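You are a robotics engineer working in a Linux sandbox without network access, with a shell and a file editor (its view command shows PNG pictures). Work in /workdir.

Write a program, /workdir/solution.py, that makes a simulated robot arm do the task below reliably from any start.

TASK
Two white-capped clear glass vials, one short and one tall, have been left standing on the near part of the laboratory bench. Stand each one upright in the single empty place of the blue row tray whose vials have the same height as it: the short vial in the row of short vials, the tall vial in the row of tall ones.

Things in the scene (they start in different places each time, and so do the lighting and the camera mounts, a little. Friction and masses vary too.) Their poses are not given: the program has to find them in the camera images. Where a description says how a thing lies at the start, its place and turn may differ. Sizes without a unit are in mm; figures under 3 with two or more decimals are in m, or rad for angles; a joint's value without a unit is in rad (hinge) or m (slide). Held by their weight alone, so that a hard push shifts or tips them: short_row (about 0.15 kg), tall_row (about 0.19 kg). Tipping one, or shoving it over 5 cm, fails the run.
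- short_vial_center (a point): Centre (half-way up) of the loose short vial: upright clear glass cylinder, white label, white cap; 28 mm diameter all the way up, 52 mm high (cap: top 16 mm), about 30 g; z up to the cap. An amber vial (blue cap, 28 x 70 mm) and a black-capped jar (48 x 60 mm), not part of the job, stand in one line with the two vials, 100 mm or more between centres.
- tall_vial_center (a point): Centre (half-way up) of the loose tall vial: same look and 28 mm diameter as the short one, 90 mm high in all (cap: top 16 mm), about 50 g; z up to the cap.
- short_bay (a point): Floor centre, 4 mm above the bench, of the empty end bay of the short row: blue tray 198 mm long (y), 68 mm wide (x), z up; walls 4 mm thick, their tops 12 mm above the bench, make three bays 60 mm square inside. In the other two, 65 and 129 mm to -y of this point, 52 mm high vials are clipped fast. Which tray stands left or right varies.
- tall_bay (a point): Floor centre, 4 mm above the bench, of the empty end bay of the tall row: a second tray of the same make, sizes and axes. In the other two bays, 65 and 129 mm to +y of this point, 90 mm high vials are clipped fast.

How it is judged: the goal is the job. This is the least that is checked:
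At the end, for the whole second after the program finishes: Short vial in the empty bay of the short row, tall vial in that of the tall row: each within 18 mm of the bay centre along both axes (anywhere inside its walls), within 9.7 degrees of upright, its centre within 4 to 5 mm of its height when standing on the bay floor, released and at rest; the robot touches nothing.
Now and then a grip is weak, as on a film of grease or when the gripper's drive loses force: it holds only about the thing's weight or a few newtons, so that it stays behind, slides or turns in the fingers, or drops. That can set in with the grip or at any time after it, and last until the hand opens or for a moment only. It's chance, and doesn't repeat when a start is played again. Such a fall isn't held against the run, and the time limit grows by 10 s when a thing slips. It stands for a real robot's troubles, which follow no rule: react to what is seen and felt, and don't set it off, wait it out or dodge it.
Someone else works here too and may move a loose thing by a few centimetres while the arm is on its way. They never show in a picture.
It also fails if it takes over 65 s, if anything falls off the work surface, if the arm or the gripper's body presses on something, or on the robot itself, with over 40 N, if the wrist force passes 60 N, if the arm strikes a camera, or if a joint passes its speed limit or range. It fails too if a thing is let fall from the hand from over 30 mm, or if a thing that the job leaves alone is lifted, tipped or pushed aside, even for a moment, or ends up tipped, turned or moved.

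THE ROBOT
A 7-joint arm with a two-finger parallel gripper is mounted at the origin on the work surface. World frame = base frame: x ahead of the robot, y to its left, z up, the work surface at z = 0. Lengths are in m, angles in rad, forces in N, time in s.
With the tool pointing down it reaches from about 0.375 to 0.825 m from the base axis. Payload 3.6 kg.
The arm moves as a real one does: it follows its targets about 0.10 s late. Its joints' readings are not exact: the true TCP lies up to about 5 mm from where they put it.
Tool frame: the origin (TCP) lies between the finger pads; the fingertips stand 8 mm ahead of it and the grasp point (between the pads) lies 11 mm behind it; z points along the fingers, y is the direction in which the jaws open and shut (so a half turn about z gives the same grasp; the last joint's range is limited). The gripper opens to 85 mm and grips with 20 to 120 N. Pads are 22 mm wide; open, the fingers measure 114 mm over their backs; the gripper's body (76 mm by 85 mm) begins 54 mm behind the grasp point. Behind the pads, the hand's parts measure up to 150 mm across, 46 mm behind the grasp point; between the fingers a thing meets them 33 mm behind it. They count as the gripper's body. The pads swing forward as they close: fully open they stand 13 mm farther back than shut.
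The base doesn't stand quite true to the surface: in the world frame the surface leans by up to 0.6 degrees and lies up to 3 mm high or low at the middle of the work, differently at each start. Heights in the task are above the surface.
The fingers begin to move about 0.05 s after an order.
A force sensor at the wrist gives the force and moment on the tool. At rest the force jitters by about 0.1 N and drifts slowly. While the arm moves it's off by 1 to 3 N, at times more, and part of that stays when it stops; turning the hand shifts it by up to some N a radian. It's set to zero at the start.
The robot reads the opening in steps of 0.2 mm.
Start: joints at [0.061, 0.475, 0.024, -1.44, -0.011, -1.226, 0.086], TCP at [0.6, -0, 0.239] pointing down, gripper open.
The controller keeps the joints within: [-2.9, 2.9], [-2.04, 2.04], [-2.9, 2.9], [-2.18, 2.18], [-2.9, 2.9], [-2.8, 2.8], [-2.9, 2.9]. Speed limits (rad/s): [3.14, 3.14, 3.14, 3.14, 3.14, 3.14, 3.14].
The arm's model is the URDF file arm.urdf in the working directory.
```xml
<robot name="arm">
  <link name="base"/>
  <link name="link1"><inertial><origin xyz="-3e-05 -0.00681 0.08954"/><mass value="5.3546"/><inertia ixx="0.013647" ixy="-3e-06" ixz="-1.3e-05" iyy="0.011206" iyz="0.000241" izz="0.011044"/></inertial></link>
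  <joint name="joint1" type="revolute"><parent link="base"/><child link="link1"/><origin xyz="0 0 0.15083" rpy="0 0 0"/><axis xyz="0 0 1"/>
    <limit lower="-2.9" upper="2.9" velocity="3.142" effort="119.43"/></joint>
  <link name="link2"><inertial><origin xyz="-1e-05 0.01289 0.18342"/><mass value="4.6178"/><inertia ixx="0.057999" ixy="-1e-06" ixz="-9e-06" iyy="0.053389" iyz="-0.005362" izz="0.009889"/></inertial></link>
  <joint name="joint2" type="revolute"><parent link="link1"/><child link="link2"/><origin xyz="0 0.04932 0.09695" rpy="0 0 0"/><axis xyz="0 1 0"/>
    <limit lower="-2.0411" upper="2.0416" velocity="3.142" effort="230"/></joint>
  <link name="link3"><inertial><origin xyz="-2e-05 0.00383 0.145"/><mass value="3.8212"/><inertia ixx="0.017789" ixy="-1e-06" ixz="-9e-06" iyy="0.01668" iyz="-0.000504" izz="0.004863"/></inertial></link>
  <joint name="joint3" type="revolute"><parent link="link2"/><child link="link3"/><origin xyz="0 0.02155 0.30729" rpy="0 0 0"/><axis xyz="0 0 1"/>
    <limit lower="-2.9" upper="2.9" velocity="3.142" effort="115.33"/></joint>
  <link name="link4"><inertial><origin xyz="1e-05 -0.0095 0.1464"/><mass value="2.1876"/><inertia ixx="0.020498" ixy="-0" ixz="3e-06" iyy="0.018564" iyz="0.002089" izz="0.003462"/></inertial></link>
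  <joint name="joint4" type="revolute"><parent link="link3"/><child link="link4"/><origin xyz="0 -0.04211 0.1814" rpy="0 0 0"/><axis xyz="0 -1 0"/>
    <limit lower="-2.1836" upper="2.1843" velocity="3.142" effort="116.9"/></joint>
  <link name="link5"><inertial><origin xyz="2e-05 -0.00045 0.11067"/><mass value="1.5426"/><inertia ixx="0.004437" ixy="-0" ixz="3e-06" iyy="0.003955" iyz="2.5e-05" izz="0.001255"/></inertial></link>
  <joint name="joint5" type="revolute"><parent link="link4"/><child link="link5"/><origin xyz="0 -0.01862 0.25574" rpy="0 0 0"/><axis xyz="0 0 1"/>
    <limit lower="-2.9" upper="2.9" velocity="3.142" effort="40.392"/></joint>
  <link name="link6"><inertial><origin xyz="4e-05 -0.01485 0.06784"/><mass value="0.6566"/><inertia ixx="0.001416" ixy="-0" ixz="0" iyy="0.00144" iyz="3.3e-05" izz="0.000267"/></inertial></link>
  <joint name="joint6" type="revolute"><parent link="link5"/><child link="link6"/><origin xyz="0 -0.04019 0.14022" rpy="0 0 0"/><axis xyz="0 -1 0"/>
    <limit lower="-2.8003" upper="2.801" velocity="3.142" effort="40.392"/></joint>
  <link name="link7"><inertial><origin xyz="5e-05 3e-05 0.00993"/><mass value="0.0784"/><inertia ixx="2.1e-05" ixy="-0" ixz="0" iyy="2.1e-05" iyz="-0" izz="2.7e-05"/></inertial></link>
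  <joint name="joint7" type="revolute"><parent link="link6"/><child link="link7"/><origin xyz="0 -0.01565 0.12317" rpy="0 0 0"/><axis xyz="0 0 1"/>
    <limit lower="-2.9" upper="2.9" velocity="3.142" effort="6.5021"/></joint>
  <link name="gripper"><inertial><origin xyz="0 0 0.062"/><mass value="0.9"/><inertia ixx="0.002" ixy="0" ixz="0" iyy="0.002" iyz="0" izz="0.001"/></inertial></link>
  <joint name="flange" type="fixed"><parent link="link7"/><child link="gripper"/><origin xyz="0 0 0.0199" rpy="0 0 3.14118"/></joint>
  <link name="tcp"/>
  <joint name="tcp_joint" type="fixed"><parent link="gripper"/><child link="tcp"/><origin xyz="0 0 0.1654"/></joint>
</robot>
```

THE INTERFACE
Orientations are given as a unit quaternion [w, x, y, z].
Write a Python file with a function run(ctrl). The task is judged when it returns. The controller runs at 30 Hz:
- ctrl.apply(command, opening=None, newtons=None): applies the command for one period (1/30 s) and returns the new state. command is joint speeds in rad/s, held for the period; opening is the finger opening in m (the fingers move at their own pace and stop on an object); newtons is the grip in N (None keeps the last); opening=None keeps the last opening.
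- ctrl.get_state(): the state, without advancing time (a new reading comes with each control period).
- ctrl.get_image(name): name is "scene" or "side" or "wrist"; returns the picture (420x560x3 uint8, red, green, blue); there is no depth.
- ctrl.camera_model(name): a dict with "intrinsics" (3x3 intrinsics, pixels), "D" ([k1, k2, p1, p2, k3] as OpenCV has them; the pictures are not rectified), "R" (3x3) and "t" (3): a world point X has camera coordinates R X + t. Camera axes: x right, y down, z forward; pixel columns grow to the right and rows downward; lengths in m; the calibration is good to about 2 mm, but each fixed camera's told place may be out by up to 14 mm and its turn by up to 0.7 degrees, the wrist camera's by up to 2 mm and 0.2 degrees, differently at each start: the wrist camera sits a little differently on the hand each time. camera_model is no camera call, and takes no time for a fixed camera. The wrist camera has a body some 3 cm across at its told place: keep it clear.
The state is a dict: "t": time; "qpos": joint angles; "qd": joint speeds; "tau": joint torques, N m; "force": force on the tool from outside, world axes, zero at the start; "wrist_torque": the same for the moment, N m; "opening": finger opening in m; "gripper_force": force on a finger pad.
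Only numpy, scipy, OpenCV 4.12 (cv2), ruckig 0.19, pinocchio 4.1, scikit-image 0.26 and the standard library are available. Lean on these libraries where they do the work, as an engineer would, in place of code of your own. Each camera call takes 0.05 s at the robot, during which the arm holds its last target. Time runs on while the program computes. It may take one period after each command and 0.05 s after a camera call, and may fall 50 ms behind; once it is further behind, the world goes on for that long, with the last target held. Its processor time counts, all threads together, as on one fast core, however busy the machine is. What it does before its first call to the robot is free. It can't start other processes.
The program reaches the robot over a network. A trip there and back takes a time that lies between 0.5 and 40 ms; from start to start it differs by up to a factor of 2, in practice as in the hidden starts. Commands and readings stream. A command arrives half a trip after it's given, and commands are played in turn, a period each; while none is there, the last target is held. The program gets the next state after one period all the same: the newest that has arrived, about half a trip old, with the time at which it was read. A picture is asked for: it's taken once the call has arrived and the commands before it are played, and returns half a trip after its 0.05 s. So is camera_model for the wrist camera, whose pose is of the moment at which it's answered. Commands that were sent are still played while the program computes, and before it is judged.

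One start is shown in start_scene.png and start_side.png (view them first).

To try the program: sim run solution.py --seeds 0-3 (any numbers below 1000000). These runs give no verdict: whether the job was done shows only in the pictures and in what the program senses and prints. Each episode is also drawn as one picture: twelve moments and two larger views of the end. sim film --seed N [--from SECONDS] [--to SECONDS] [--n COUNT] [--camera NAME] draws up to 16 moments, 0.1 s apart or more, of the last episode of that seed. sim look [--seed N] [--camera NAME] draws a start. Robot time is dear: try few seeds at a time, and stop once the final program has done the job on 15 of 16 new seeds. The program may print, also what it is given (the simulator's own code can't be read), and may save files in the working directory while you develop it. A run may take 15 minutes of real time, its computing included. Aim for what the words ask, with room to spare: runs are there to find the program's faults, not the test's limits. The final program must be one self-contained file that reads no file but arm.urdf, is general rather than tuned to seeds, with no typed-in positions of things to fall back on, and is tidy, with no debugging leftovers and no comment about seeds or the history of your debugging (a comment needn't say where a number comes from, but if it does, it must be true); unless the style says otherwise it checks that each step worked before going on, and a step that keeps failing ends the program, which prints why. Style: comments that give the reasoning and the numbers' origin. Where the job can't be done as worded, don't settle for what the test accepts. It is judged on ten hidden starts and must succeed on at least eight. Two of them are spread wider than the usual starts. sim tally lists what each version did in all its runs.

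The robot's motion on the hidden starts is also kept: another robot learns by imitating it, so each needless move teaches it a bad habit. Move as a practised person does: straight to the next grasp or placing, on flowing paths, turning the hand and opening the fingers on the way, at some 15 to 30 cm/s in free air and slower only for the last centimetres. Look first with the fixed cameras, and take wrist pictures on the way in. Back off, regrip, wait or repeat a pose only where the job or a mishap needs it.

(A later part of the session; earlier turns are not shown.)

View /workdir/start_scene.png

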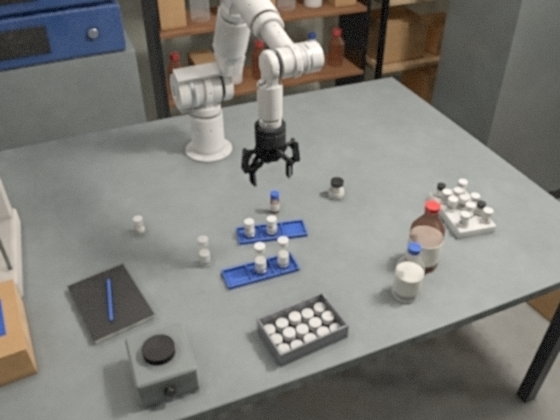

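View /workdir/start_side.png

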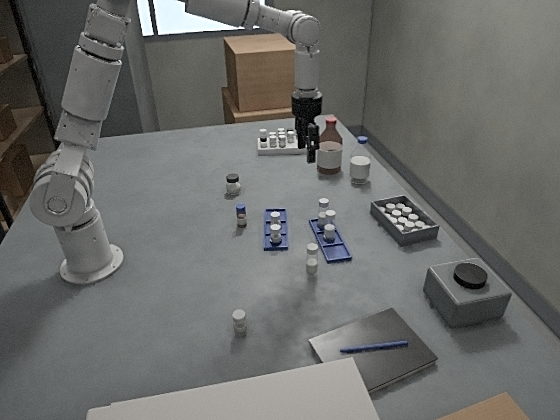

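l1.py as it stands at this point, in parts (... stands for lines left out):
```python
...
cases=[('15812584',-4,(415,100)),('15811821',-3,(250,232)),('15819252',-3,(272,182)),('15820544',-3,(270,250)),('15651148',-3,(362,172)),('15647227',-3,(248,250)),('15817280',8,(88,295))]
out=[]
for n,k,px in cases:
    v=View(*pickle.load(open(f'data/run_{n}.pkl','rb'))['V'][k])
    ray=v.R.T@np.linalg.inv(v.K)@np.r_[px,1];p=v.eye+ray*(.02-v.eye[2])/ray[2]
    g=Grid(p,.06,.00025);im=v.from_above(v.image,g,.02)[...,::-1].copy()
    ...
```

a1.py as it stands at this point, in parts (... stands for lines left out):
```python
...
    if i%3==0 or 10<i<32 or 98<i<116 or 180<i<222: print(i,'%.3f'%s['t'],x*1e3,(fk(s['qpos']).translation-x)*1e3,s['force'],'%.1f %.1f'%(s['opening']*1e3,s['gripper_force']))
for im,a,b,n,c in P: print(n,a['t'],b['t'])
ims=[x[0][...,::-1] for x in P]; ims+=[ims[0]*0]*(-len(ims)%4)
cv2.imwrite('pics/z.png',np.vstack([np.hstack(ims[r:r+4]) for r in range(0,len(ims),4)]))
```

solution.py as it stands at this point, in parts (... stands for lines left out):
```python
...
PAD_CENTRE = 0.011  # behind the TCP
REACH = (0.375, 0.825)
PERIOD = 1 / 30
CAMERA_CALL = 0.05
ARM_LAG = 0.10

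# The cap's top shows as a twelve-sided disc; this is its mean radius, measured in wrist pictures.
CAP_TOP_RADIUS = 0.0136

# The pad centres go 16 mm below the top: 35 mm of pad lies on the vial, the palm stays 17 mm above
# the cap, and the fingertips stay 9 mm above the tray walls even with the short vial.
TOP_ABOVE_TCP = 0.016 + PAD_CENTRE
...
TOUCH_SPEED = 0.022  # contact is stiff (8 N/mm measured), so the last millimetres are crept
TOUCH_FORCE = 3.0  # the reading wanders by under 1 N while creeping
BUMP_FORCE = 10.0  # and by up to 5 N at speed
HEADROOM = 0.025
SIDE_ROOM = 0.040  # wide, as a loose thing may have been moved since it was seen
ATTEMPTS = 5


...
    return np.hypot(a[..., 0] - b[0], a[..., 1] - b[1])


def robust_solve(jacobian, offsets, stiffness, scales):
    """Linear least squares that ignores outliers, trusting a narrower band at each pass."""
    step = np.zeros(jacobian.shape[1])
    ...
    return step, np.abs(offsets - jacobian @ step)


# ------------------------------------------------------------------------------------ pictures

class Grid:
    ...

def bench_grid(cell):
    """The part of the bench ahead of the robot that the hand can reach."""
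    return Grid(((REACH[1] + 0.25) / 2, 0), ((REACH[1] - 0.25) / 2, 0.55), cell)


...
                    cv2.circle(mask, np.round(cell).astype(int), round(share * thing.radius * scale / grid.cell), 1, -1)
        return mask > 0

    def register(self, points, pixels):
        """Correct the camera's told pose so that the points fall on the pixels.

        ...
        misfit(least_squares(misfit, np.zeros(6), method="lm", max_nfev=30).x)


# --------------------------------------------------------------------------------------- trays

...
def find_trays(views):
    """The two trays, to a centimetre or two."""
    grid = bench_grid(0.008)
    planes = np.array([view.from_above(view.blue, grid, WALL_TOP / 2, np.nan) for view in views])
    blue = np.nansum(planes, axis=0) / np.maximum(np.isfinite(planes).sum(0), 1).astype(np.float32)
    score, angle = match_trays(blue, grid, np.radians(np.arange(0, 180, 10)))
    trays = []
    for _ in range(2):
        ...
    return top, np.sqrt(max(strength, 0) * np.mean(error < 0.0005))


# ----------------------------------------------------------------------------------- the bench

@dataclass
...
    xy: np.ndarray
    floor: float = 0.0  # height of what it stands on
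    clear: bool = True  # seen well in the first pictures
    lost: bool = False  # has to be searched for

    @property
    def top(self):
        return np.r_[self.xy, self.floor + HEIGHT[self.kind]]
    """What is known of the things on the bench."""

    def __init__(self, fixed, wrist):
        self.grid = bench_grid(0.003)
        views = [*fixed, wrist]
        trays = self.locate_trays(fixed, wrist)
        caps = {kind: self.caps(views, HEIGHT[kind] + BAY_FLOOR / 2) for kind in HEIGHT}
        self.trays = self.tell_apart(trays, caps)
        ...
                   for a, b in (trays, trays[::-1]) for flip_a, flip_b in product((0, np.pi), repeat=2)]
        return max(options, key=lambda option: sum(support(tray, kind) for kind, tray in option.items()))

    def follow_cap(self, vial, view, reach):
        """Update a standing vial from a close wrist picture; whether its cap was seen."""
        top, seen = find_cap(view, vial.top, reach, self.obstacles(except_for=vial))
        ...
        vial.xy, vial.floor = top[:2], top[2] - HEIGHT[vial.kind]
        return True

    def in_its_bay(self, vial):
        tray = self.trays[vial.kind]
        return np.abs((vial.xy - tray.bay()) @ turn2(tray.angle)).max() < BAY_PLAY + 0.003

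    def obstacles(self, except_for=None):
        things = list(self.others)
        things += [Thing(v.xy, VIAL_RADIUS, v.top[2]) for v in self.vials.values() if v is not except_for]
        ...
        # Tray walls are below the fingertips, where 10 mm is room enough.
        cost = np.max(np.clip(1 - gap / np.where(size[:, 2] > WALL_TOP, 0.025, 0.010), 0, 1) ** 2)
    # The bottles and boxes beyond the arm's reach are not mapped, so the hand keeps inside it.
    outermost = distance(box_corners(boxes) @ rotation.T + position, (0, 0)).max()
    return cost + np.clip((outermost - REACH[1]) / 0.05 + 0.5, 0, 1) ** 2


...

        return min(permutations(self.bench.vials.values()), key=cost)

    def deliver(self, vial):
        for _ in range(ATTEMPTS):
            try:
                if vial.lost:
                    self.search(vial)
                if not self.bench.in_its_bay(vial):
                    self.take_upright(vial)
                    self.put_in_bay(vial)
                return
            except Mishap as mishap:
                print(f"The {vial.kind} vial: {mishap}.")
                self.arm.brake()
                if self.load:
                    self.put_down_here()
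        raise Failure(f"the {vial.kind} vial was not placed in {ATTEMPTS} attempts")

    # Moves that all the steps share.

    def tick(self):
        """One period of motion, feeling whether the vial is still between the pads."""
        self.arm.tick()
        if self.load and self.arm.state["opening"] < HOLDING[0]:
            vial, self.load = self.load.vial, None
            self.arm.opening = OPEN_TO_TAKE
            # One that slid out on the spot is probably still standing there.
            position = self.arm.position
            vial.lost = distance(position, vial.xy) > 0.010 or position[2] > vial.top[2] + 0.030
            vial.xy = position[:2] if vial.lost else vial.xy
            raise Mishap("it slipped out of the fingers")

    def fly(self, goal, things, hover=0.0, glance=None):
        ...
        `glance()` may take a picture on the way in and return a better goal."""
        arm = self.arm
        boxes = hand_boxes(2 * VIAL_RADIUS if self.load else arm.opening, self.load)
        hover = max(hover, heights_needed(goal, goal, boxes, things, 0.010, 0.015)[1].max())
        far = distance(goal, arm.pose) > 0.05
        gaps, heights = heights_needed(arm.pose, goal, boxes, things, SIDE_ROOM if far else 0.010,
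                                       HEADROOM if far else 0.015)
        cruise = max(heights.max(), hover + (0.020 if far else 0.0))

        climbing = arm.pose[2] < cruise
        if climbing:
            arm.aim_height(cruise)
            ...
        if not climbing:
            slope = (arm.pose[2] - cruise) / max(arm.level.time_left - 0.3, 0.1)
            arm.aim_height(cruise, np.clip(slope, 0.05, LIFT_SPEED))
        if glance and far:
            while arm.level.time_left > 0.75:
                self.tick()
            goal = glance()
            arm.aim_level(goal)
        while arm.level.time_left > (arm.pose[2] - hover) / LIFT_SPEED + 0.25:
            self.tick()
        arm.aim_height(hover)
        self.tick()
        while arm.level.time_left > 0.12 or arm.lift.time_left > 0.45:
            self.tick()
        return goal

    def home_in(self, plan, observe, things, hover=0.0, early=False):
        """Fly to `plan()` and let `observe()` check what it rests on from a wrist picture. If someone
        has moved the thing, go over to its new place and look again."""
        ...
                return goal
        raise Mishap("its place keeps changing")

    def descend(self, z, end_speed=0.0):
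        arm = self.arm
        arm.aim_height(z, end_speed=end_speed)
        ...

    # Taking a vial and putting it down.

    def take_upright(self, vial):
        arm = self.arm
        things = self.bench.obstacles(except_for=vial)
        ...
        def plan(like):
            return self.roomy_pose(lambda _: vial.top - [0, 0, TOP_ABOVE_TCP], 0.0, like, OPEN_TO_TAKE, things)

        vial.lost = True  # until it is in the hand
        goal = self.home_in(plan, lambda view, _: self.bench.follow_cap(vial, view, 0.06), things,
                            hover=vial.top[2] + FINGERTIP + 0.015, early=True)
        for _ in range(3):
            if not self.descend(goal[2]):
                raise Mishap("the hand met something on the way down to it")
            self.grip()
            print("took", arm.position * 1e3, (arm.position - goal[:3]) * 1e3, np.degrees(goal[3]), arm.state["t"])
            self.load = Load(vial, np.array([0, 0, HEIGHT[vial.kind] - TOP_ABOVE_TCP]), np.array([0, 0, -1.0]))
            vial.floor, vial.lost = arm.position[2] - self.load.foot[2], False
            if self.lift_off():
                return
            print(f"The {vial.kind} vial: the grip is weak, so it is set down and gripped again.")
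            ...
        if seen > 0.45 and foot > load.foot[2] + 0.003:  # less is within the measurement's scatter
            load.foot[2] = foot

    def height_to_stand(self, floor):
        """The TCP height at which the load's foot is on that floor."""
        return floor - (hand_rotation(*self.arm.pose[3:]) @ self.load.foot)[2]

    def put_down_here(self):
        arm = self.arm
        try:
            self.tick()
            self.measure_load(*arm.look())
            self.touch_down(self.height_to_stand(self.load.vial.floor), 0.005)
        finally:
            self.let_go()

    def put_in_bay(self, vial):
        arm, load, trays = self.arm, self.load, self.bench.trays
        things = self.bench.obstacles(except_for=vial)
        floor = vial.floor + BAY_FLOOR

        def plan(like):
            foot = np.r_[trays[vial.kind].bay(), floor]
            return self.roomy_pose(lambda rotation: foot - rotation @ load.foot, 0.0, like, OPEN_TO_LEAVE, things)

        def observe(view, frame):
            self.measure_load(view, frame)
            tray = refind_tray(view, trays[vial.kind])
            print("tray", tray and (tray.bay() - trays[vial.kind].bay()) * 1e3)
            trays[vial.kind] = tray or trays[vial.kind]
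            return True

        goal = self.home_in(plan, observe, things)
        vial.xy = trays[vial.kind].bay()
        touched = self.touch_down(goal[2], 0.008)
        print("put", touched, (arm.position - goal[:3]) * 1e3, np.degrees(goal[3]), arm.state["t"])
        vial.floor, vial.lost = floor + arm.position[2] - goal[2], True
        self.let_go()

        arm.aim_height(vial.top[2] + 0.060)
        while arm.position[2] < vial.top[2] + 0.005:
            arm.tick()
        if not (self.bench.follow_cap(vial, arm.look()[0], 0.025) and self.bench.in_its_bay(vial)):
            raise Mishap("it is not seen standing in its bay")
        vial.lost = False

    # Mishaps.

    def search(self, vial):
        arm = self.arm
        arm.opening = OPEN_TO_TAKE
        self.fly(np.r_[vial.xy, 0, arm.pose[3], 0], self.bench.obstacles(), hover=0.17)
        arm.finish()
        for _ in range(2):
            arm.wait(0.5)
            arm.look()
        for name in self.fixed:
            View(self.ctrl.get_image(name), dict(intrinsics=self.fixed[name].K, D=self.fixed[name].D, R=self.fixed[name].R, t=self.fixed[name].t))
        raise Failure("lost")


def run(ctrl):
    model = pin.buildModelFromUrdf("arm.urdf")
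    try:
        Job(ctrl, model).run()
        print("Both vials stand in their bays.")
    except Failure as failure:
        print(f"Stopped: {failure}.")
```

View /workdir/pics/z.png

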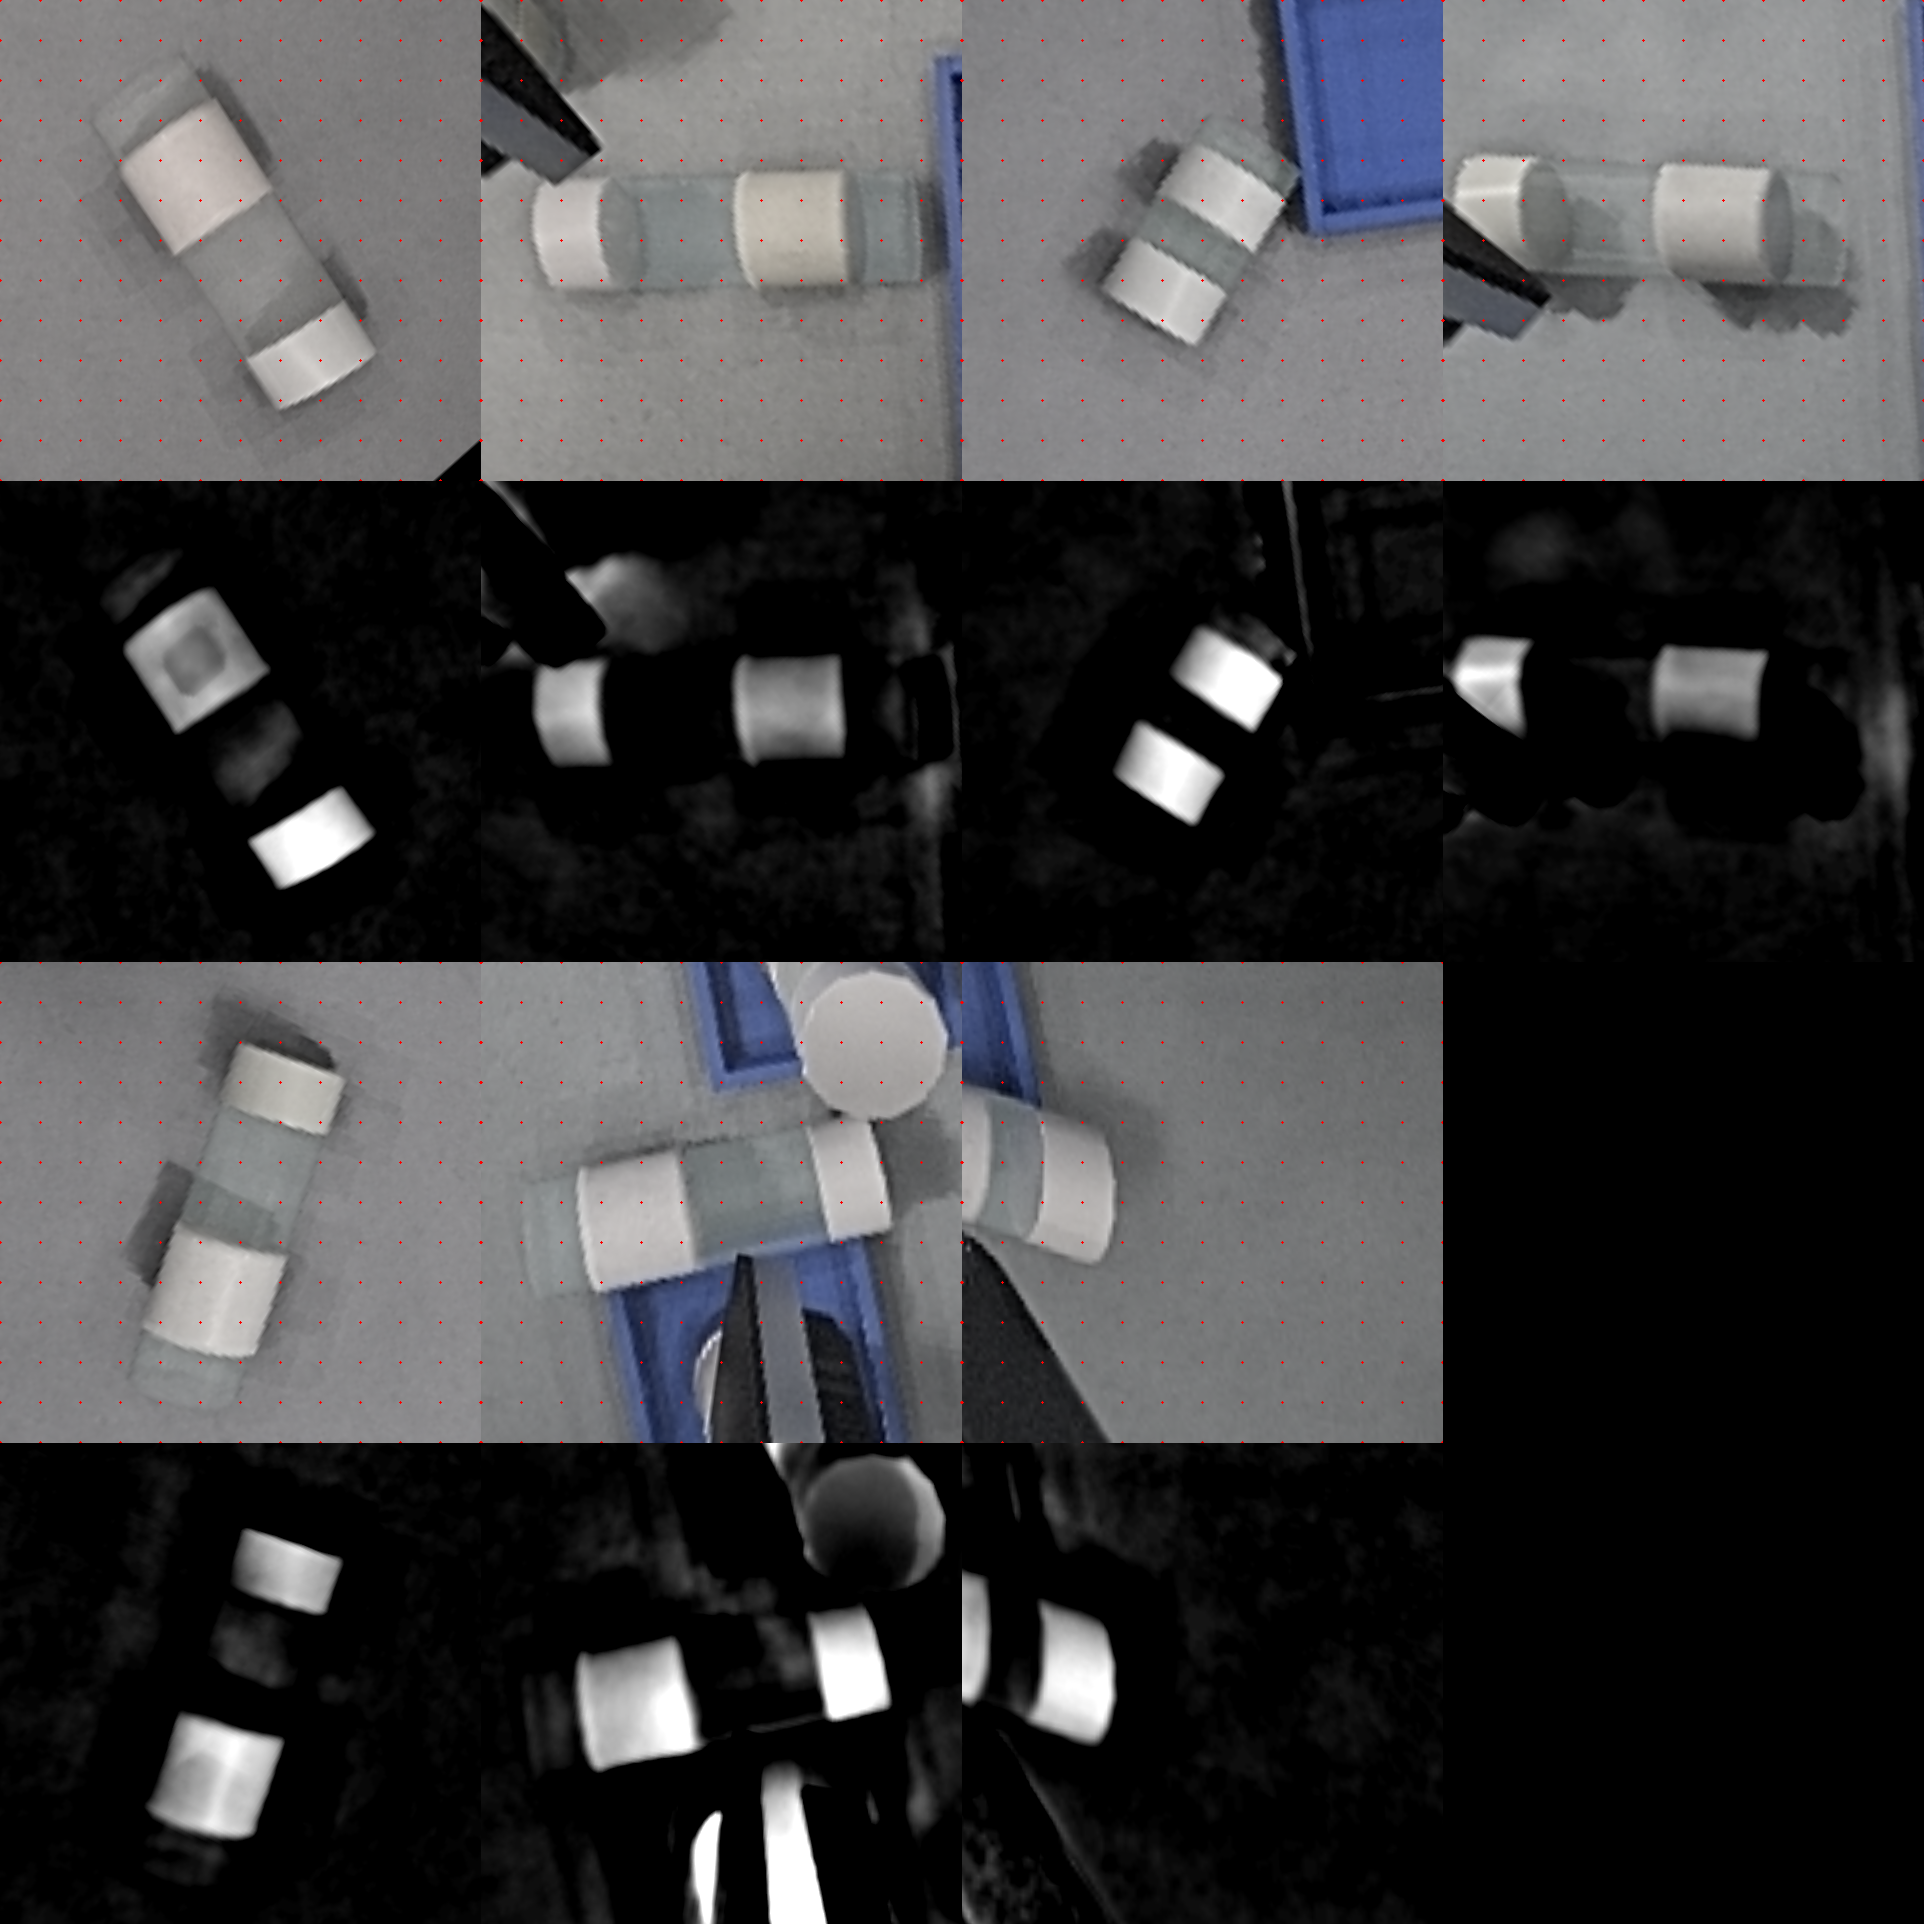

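```bash
cd /workdir; python - <<'E'
s=open('solution.py').read()
def rep(a,b):
    global s
    assert a in s,a
    s=s.replace(a,b)
def between(a,b,new):
    global s
    i=s.index(a);j=s.index(b,i);s=s[:i]+new+s[j:]
rep("CAP_TOP_RADIUS = 0.0136\n","""CAP_TOP_RADIUS = 0.0136
LABEL_SPAN = (0.15, 0.45)  # of a vial's height, from its foot; measured in pictures of lying vials
""")
rep("# ----------------------------------------------------------------------------------- the bench",'''# -------------------------------------------------------------------------------- lying vials

LYING_PLANE = 0.020  # what a camera sees of a lying vial is between its axis and its top


def whiteness(view, grid, things):
    """0 to 1 on the plane of a lying vial; NaN behind the hand, behind a standing thing, or unseen."""
    white = np.clip(view.from_above(view.white, grid, LYING_PLANE) / 0.2, 0, 1)
    grey = view.from_above(view.grey, grid, LYING_PLANE)
    size = 2 * round(0.004 / grid.cell) + 1
    hidden = (cv2.erode(grey, np.ones((size, size))) < 35) | view.covered_by(things, grid, LYING_PLANE, 1.15)
    return np.where(hidden, np.nan, white * (grey > 100))


def match_lying(white, grid, kind, angles, allowed):
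    """The best place and direction for a white cap and label with nothing white around them.
    The score is about 0.9 for a vial and at most 0.5 for a single white patch."""
    length, white = HEIGHT[kind], np.nan_to_num(white, nan=0.15)
    patch = Grid((0, 0), length / 2 + 0.016, grid.cell)
    best = (None, 0.0, -1.0)
    for angle in angles:
        along, across = np.moveaxis(patch.xy @ turn2(angle) + [length / 2, 0], -1, 0)

        def band(start, end, half_width):
            inside = np.minimum(np.minimum(along - start, end - along), half_width - np.abs(across))
            return np.clip(inside / grid.cell + 0.5, 0, 1)

        cap = band(length - CAP_LENGTH, length, VIAL_RADIUS)
        label = band(LABEL_SPAN[0] * length, LABEL_SPAN[1] * length, VIAL_RADIUS)
        rest = band(-0.002, length + 0.008, VIAL_RADIUS + 0.006) - cap - label
        template = (cap / cap.sum() + label / label.sum()) / 2 - rest / rest.sum()
        score = cv2.filter2D(white, -1, template.astype(np.float32), borderType=cv2.BORDER_CONSTANT)
        xy, value = grid.peak(score * allowed)
        best = max(best, (xy, angle, value), key=lambda fit: fit[2])
    return best


def find_lying(view, kind, near, reach, things):
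    """A lying vial in a wrist picture: its centre, the direction from foot to cap, and a score."""
    length = HEIGHT[kind]
    grid = Grid(near, reach + length, 0.003)
    xy, angle, _ = match_lying(whiteness(view, grid, things), grid, kind, np.radians(np.arange(0, 360, 12)),
                               distance(grid.xy, near) < reach)
    grid = Grid(xy, length / 2 + 0.024, 0.001)
    xy, angle, score = match_lying(whiteness(view, grid, things), grid, kind,
                                   angle + np.radians(np.arange(-9, 10, 1.5)), distance(grid.xy, xy) < 0.008)
    if kind == "short":
        # Its cap and label are equally long, so only the glass beyond the label marks its foot.
        flipped = xy + LABEL_SPAN[0] * length * direction(angle), angle + np.pi
        xy, angle = max((xy, angle), flipped, key=lambda fit: glass_foot(view, *fit, length))
    return xy, angle, score


def glass_foot(view, xy, angle, length):
    """How much greener a lying vial's foot is than what lies around it; the glass has a green tint."""
    red, green, blue = cv2.split(view.image.astype(np.float32))
    grid = Grid((-length / 2, 0), (0.010, 0.024), 0.0005)
    tint = view.sample(green - (red + blue) / 2, xy + grid.xy @ turn2(angle).T, LYING_PLANE)
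    along, across = grid.xy[..., 0] + length / 2, np.abs(grid.xy[..., 1])
    level = (along > 0.001) & (along < LABEL_SPAN[0] * length - 0.002)
    tint = np.nan_to_num(tint)
    around = (along < -0.003) & (across < 0.011) | level & (across > 0.018)
    return tint[level & (across < 0.011)].mean() - np.median(tint[around])


# ----------------------------------------------------------------------------------- the bench''')
rep("    lost: bool = False  # has to be searched for\n","    lost: bool = False  # has to be searched for\n    lying: float | None = None  # direction from foot to cap, if it is on its side\n")
rep("        self.grid = bench_grid(0.003)\n","        self.grid = bench_grid(0.003)\n        self.level = 0.0  # the bench's height in the arm's readings, known once a vial is gripped\n")
between("    def follow_cap","    def in_its_bay",'''    def follow_cap(self, vial, view, reach, needed=0.5):
        """Update a standing vial from a close wrist picture; whether its cap was seen."""
        top, seen = find_cap(view, vial.top, reach, self.obstacles(except_for=vial))
        print("cap", (top - vial.top) * 1e3, round(seen, 2))
        if seen < needed or abs(top[2] - vial.top[2]) > 0.012:
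            return False
        vial.xy, vial.floor = top[:2], top[2] - HEIGHT[vial.kind]
        return True

    def follow_lying(self, vial, view):
        xy, angle, score = find_lying(view, vial.kind, vial.xy, 0.10, self.obstacles(except_for=vial))
        print("lying", xy * 1e3, np.degrees(angle), round(score, 2))
        if score < 0.55:
            return False
        vial.xy, vial.lying = xy, angle
        return True

    def likeliest_place(self, vial, views, ruled_out):
        """Where on the whole bench a lost vial seems to stand or lie, by all three cameras."""
        things = self.obstacles(except_for=vial)
        allowed = np.abs(distance(self.grid.xy, (0, 0)) - np.mean(REACH)) < np.ptp(REACH) / 2 + 0.03
        for xy, radius in [(t.xy, t.radius + 0.012) for t in things if t.top > WALL_TOP] + ruled_out:
            allowed &= distance(self.grid.xy, xy) > radius
        standing, standing_score = self.grid.peak(self.caps(views, HEIGHT[vial.kind]) * allowed)
        white = mean_of_seen([whiteness(view, self.grid, things) for view in views])
        lying, _, lying_score = match_lying(white, self.grid, vial.kind, np.radians(np.arange(0, 360, 20)), allowed)
        print("survey", standing * 1e3, standing_score, lying * 1e3, lying_score)
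        return standing if standing_score > lying_score + 0.3 else lying

''')
between("    planes = np.array([view.from_above(view.blue","    score, angle = match_trays(blue, grid, np.radians","    blue = mean_of_seen([view.from_above(view.blue, grid, WALL_TOP / 2, np.nan) for view in views])\n")
rep("def robust_solve",'''def mean_of_seen(planes):
    return np.nansum(planes, axis=0) / np.maximum(np.isfinite(planes).sum(0), 1).astype(np.float32)


def robust_solve''')
rep('''    def register(self''','''    def again(self, image):
        """A new picture from the same, fixed camera."""
        return View(image, {"intrinsics": self.K, "D": self.D, "R": self.R, "t": self.t})

    def register(self''')
between("    def deliver","    # Moves that all",'''    def deliver(self, vial):
        for _ in range(ATTEMPTS):
            try:
                if vial.lost:
                    self.search(vial)
                if vial.lying is None:
                    self.take_standing(vial)
                else:
                    self.take_lying(vial)
                self.put_in_bay(vial)
                return
            except Mishap as mishap:
                print(f"The {vial.kind} vial: {mishap}.")
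                self.arm.brake()
                if self.load:
                    self.put_down_here()
        raise Failure(f"the {vial.kind} vial was not placed in {ATTEMPTS} attempts")

''')
between("            vial, self.load = self.load.vial, None",'            raise Mishap("it slipped','''            self.load.vial.xy, self.load = self.arm.position[:2], None
            self.arm.opening = OPEN_TO_TAKE
''')
between("        hover = max(hover, heights_needed","        climbing =",'''        far = distance(goal, arm.pose) > 0.05 or not np.allclose(goal[3:], arm.pose[3:], atol=0.2)
        gaps, heights = heights_needed(arm.pose, goal, boxes, things, *(ROOM_IN_FLIGHT if far else ROOM_NEAR_GOAL))
        last_gaps, last_heights = heights_needed(goal, arm.pose, boxes, things, *ROOM_NEAR_GOAL)
        hover = max(hover, last_heights[last_gaps < 0.005].max())
        cruise = max(heights.max(), hover + (0.020 if far else 0.0))

''')
between("        while arm.level.time_left > (arm.pose[2] - hover)","        arm.aim_height(hover)",'''
        # Likewise the descent starts as soon as the hand will be past each obstacle in time.
        def too_soon(gap, height):
            fall = (arm.pose[2] - height) / LIFT_SPEED + 0.2
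            return distance(arm.level.ahead(max(fall, 0)), goal) > gap + 0.001

        limits = [(0.0, hover)] + [limit for limit in zip(last_gaps, last_heights) if limit[1] > hover]
        while arm.level.time_left and any(too_soon(*limit) for limit in limits):
            self.tick()
''')
rep("""        if glance and far:
            while arm.level.time_left > 0.75:
                self.tick()
            goal = glance()
            arm.aim_level(goal)
""","""        if glance and arm.level.time_left > 1.0:
            while arm.level.time_left > 0.75:
                self.tick()
            goal = glance()
            arm.aim_level(goal)
            self.tick()
""")
rep("""HEADROOM = 0.025
SIDE_ROOM = 0.040  # wide, as a loose thing may have been moved since it was seen
""","""ROOM_IN_FLIGHT = (0.040, 0.025)  # beside and above things; wide, as they may have been moved
ROOM_NEAR_GOAL = (0.015, 0.015)  # the hand is slow there
LEAN = np.radians(45)  # a lying vial is taken leaning one way and stood up leaning the other
""")
between("    def home_in","    def descend",'''    def home_in(self, plan, observe, things, hover=0.0, preview=None):
        """Fly to `plan()` and let `observe()` check what it rests on from a wrist picture. If someone
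        has moved the thing, go over to its new place and look again. `preview()` does the same from
        a picture on the way in, so that the hand can swerve in time."""
        def glance():
            preview(self.arm.look()[0])
            return plan(goal)

        goal = plan(self.arm.pose)
        for _ in range(3):
            goal = self.fly(goal, things, hover, glance if preview else None)
            if not observe(*self.arm.look()):
                raise Mishap("it is not where it was seen")
            flown, goal = goal, plan(goal)
            if distance(goal, flown) < 0.010 and np.allclose(goal[3:], flown[3:]):
                self.arm.aim_level(goal)
                return goal
        raise Mishap("its place keeps changing")

''')
rep("def take_upright","def take_standing")
rep("vial.lost = True  # until it is in the hand","vial.lost = True  # should anything go wrong from here on")
rep("hover=vial.top[2] + FINGERTIP + 0.015, early=True)","hover=vial.top[2] + FINGERTIP + 0.015,\n                            preview=lambda view: self.bench.follow_cap(vial, view, 0.06, needed=0.6))")
rep("""            vial.floor, vial.lost = arm.position[2] - self.load.foot[2], False
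""","""            vial.floor = arm.position[2] - self.load.foot[2]
            if not self.bench.on_a_tray(vial.xy):
                self.bench.level = vial.floor
""")
rep("    def in_its_bay","""    def on_a_tray(self, xy, margin=0.0):
        return any(tray.distance_to(xy) <= margin for tray in self.trays.values())

    def in_its_bay""")
between("    def put_down_here","    def put_in_bay",'''    def put_down_here(self):
        """Lower the load onto whatever is under it, and let go."""
        self.measure_load(*self.arm.look())
        try:
            self.touch_down(self.height_to_rest(self.load.vial.floor), 0.006)
        except Mishap:
            return
        self.load.vial.xy = self.arm.position[:2]
        self.let_go()

''')
between("    def height_to_stand","    def put_down_here",'''    def height_to_rest(self, floor):
        """The TCP height at which the load's foot touches that floor, whether it stands or lies."""
        rotation = hand_rotation(*self.arm.pose[3:])
        return floor - (rotation @ self.load.foot)[2] + VIAL_RADIUS * np.hypot(*(rotation @ self.load.axis)[:2])

''')
between("    def put_in_bay","def run(ctrl)",'''    def put_in_bay(self, vial):
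        arm, load, trays = self.arm, self.load, self.bench.trays
        things = self.bench.obstacles(except_for=vial)
        floor = self.bench.level + BAY_FLOOR
        lean = np.arctan2(-load.axis[0], -load.axis[2])  # at which the vial is upright

        def plan(like):
            foot = np.r_[trays[vial.kind].bay(), floor]
            return self.roomy_pose(lambda rotation: foot - rotation @ load.foot, lean, like, OPEN_TO_LEAVE, things)

        def observe(view, frame):
            self.measure_load(view, frame)
            # The tray was placed to a few mm before, so a view that misses it, or is too slanted to
            # improve on that, changes nothing.
            tray = refind_tray(view, trays[vial.kind]) if lean <= 0 else None
            print("tray", tray and (tray.bay() - trays[vial.kind].bay()) * 1e3)
            trays[vial.kind] = tray or trays[vial.kind]
            return True

        goal = self.home_in(plan, observe, things)
        # No floor is felt if a weak grip lets the vial slide up instead; it stands there all the same.
        touched = self.touch_down(goal[2], 0.012 if lean else 0.007)
        print("put", touched, (arm.position - goal[:3]) * 1e3, np.degrees(goal[3:]), arm.state["t"])
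        vial.xy, vial.floor, vial.lying = trays[vial.kind].bay(), floor, None
        self.let_go()

        arm.aim_height(vial.top[2] + 0.060)
        while arm.position[2] < vial.top[2] + 0.010:
            arm.tick()
        if lean or not self.bench.follow_cap(vial, arm.look()[0], 0.025, needed=0.6):
            self.look_from_above(vial.xy, vial.top[2] + 0.070)
            if not self.bench.follow_cap(vial, arm.look()[0], 0.025):
                raise Mishap("it is not seen standing in its bay")
        if not self.bench.in_its_bay(vial):
            raise Mishap("it stands outside its bay")

    # Mishaps.

    def look_from_above(self, xy, z):
        """Stop over a place with the hand upright and 3 cm back, which keeps the fingers out of the way."""
        arm = self.arm
        xy = xy * np.clip(np.linalg.norm(xy), REACH[0] + 0.03, REACH[1] - 0.03) / np.linalg.norm(xy)
        goal = self.roomy_pose(lambda rotation: np.r_[xy, z] - 0.03 * rotation[:, 0], 0.0, arm.pose, arm.opening, [])
        self.fly(goal, self.bench.obstacles(), hover=z)
        arm.finish()
        arm.wait(ARM_LAG)

    def search(self, vial):
        """Find a vial again, standing or lying, and wait until it is still."""
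        arm, bench = self.arm, self.bench
        arm.opening = OPEN_TO_TAKE
        vial.floor, vial.lying = bench.level, None
        watched, ruled_out = np.full(2, np.inf), []
        for _ in range(14):
            if distance(vial.xy, watched) > 0.03:
                watched = vial.xy
                self.look_from_above(watched, HEIGHT[vial.kind] + 0.060)
            else:
                arm.wait(0.3)
            view, before = arm.look()[0], vial.xy
            if bench.follow_cap(vial, view, 0.07, needed=0.62):
                vial.lying = None
                if distance(vial.xy, before) < 0.004:
                    return
            elif bench.follow_lying(vial, view):
                if distance(vial.xy, before) < 0.002 and distance(vial.xy, watched) < 0.03:
                    return
            else:
                views = [old.again(self.ctrl.get_image(name)) for name, old in self.fixed.items()]
                vial.xy = bench.likeliest_place(vial, [*views, view], ruled_out)
                if distance(vial.xy, watched) < 0.03:
                    ruled_out.append((vial.xy, 0.03))
        raise Failure(f"the {vial.kind} vial is not to be found at rest within reach")

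    def lying_grasp(self, kind, xy, heading, leans, things, via=None):
        """The least crowded reachable pose that takes a lying vial, and its crowding.

        Upright, the pads take its middle. Leaning, the hand is over the cap end, so that a quarter
        turn about the jaw axis stands the vial up with the hand still above it."""
        options = []
        for lean, half_turns in product(leans, range(-3, 4)):
            yaw = heading % (2 * np.pi) + half_turns * np.pi
            if lean and (lean > 0) != (half_turns % 2 == 0):
                continue
            # The pads' lowest edge goes 4 mm above the bench, 10 mm below the vial's axis.
            along = 0.22 * HEIGHT[kind] - 0.004 if lean else 0.0
            edge = np.r_[xy + along * direction(heading), self.bench.level + 0.004]
            pose = np.r_[edge - hand_rotation(yaw, lean) @ [0.011 * np.sign(lean), 0, FINGERTIP], yaw, lean]
            # Leaning forwards now leaves the camera on the upper side at the bay.
            effort = 0.02 * abs(yaw - self.arm.pose[3]) + 0.05 * (lean < 0)
            options.append((crowding(pose, hand_boxes(OPEN_TO_LEAVE), things), effort, pose))
        for crowded, _, pose in sorted(options, key=lambda option: option[0] + option[1]):
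            if self.arm.can_reach(pose, via):
                return pose, crowded
        return None, np.inf

    def grip_lying(self, vial, goal, things):
        arm = self.arm
        arm.opening = OPEN_TO_LEAVE
        self.fly(goal, things, hover=goal[2] + 0.040)
        # The fingertips may land on a tray wall. They then rise a little, as they swing forward to close.
        if self.touch_down(goal[2] + 0.008, 0.008):
            arm.aim_height(arm.pose[2] + 0.002)
            arm.finish()
        self.grip()
        print("gripped lying", (arm.position - goal[:3]) * 1e3, np.degrees(goal[3:]), arm.state["t"])
        axis = np.r_[direction(vial.lying), 0]
        foot = np.r_[vial.xy, self.bench.level + VIAL_RADIUS] - HEIGHT[vial.kind] / 2 * axis
        rotation = hand_rotation(*goal[3:])
        self.load = Load(vial, (foot - arm.position) @ rotation, axis @ rotation)

    def take_lying(self, vial):
        """Take a lying vial with the hand leaning. Where there is no room or reach for that, it is
        first laid on open bench."""
        things = self.bench.obstacles(except_for=vial)
        for _ in range(3):
            goal, crowded = self.lying_grasp(vial.kind, vial.xy, vial.lying, (LEAN, -LEAN), things)
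            if crowded < 0.3 and not self.bench.on_a_tray(vial.xy, VIAL_RADIUS - 0.005):
                return self.grip_lying(vial, goal, things)
            goal, crowded = self.lying_grasp(vial.kind, vial.xy, vial.lying, (0.0,), self.bench.loose(vial))
            if crowded > 0.9:
                raise Failure(f"the {vial.kind} vial lies where the hand cannot get at it")
            self.grip_lying(vial, goal, things)
            goal = self.open_place(vial, things)
            self.fly(goal, things)
            self.touch_down(self.height_to_rest(self.bench.level) + 0.002, 0.010)
            vial.xy = goal[:2]
            self.let_go()
            self.search(vial)
            if vial.lying is None:
                return self.take_standing(vial)
        raise Mishap("it does not stay where it is laid")

    def open_place(self, vial, things):
        """The nearest pose at which to lay the load so that a leaning hand can take it."""
        pose = self.arm.pose
        spots = [radius * direction(bearing) for radius in np.arange(REACH[0] + 0.05, REACH[1] - 0.15, 0.04)
                 for bearing in np.radians(np.arange(-30, 31, 6))]
        spots = [xy for xy in spots if min(distance(t.xy, xy) - t.radius for t in things) > 0.075
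                 and not self.bench.on_a_tray(xy)]
        turns = np.radians(np.arange(-180, 181, 30))
        for xy, turn in sorted(product(spots, turns), key=lambda o: distance(o[0], pose) + 0.05 * abs(o[1])):
            # A leaning wrist must stay well out from the base, so the cap may not point at it.
            if direction(vial.lying + turn) @ xy < 0:
                continue
            goal = np.r_[xy, pose[2], pose[3] + turn, 0]
            if self.arm.can_reach(goal) and self.lying_grasp(vial.kind, xy, vial.lying + turn, (LEAN, -LEAN),
                                                              things, via=goal)[1] < 0.05:
                return goal
        raise Failure("there is no open bench on which to lay the vial")


''')
between("    def obstacles(self","# -------------------------------------------------------------------------------","""    def loose(self, except_for):
        \"\"\"The loose things, which must not even be brushed.\"\"\"
        return self.others + [Thing(v.xy, VIAL_RADIUS, v.top[2]) for v in self.vials.values() if v is not except_for]

    def obstacles(self, except_for=None):
        things = self.loose(except_for)
        for kind, tray in self.trays.items():
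            things += [Thing(tray.bay(i), VIAL_RADIUS, BAY_FLOOR + HEIGHT[kind]) for i in (-1, 0)]
            things += [Thing(tray.centre + arm, 0.002, WALL_TOP) for arm in tray.outline()[0][::2]]
        return things


""")
rep("""    outermost = distance(box_corners(boxes) @ rotation.T + position, (0, 0)).max()
    return cost + np.clip((outermost - REACH[1]) / 0.05 + 0.5, 0, 1) ** 2""","""    corners = box_corners(boxes) @ rotation.T + position
    beyond = max(distance(corners, (0, 0)).max() - REACH[1], np.abs(corners[..., 1]).max() - BENCH_HALF_WIDTH)
    return cost + 0.6 * np.clip(beyond / 0.04 + 0.5, 0, 1) ** 2""")
rep("((REACH[1] - 0.25) / 2, 0.55)","((REACH[1] - 0.25) / 2, BENCH_HALF_WIDTH)")
rep("# The cap's top shows","BENCH_HALF_WIDTH = 0.55  # of the strip ahead of the robot that is searched\n\n# The cap's top shows")
rep("CAMERA_CALL = 0.05\nARM_LAG = 0.10\n\n","CAMERA_CALL = 0.05\nARM_LAG = 0.10\n\n")
open('solution.py','w').write(s)
E
cat > l2.py <<'E'
import pickle,time,solution
from solution import *
np.set_printoptions(precision=1,suppress=True)
cases=[('15812584',-4,'tall'),('15811821',-3,'tall'),('15819252',-3,'short'),('15820544',-3,'tall'),('15651148',-3,'tall'),('15647227',-3,'tall'),('15817280',7,'short'),('15817280',8,'short'),('15817280',9,'short'),('15812329',-3,'short'),('15657101',-3,'tall')]
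out=[]
for n,k,kind in cases:
    d=pickle.load(open(f'data/run_{n}.pkl','rb'));v=View(*d['V'][k])
    b=Bench.__new__(Bench);b.grid=bench_grid(.003);b.trays={k:Tray(*t) for k,t in d['trays'].items()};b.vials={k:Vial(k,x) for k,x in d['vials'].items()}
    b.others=[Thing(x,*s) for x,s in zip(d['others'],(AMBER_SIZE,JAR_SIZE))]
    th=b.obstacles(b.vials[kind]);ray=v.R[2];p=v.eye-ray*v.eye[2]/ray[2]
    t=time.time();xy,a,s=find_lying(v,kind,p[:2],.16,th);t=time.time()-t
    L=HEIGHT[kind];print(n,kind,xy*1e3,round(s,2),round(t,2),glass_foot(v,xy,a,L),glass_foot(v,xy+.15*L*direction(a),a+np.pi,L))
    if k<0: print(b.likeliest_place(b.vials[kind],[View(*d['V'][-2]),View(*d['V'][-1]),View(*d['V'][-3])],[])*1e3)
    im=v.image.copy();P=v.project(np.array([np.r_[xy+e*L/2*direction(a),.02] for e in(-1,1)])).astype(int)
    cv2.arrowedLine(im,P[0],P[1],(255,0,0));out.append(im[...,::-1])
out.append(out[0]*0)
cv2.imwrite('pics/z.png',np.vstack([np.hstack(out[i:i+4]) for i in(0,4,8)]))
E
python l2.py
```

View /workdir/pics/z.png

```text
15812584 tall [663.1 129.7] 0.81 0.11 0.91733944 0.11762738
survey [537.5 219. ] 0.6043279767036438 [738.5  81. ] 0.40658003091812134
[738.5  81. ]
15811821 tall [ 480.5 -127. ] 0.74 0.11 1.8736117 0.07957727
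survey [651.5 159. ] 0.656970739364624 [ 480.5 -126. ] 0.5107035040855408
[ 480.5 -126. ]
15819252 short [641.2   3.5] 0.79 0.07 3.8788166 0.20990527
survey [675.5 519. ] 0.5561488270759583 [639.5   6. ] 0.45407912135124207
[639.5   6. ]
15820544 tall [418.4 -79.6] 0.55 0.1 0.7742294 -0.0345819
survey [ 513.5 -102. ] 0.7114377021789551 [417.5 -84. ] 0.5375175476074219
[417.5 -84. ]
15651148 tall [481.5  99.1] 0.78 0.12 2.2744696 0.33217406
survey [525.5 -75. ] 0.6735298037528992 [483.5 102. ] 0.5765792727470398
[483.5 102. ]
15647227 tall [532.5  21.9] 0.82 0.12 1.5348963 0.013126217
survey [579.5  51. ] 0.6023722887039185 [531.5  24. ] 0.5969507694244385
[531.5  24. ]
15817280 short [592.8 213.4] 0.51 0.08 10.992736 0.00826104
15817280 short [596.8 216.9] 0.57 0.08 3.484878 -0.3805857
15817280 short [581.6 210.6] 0.33 0.09 0.9781977 -6.1856585
15812329 short [518.3 -72.2] 0.26 0.07 4.5176077 0.04326856
survey [612.5 297. ] 0.5719295740127563 [ 363.5 -222. ] 0.5522617101669312
[ 363.5 -222. ]
15657101 tall [497.8 120.2] 0.31 0.1 -0.09415281 -0.22775003
survey [498.5 219. ] 0.9393550157546997 [807.5 237. ] 0.22005398571491241
[498.5 219. ]
```

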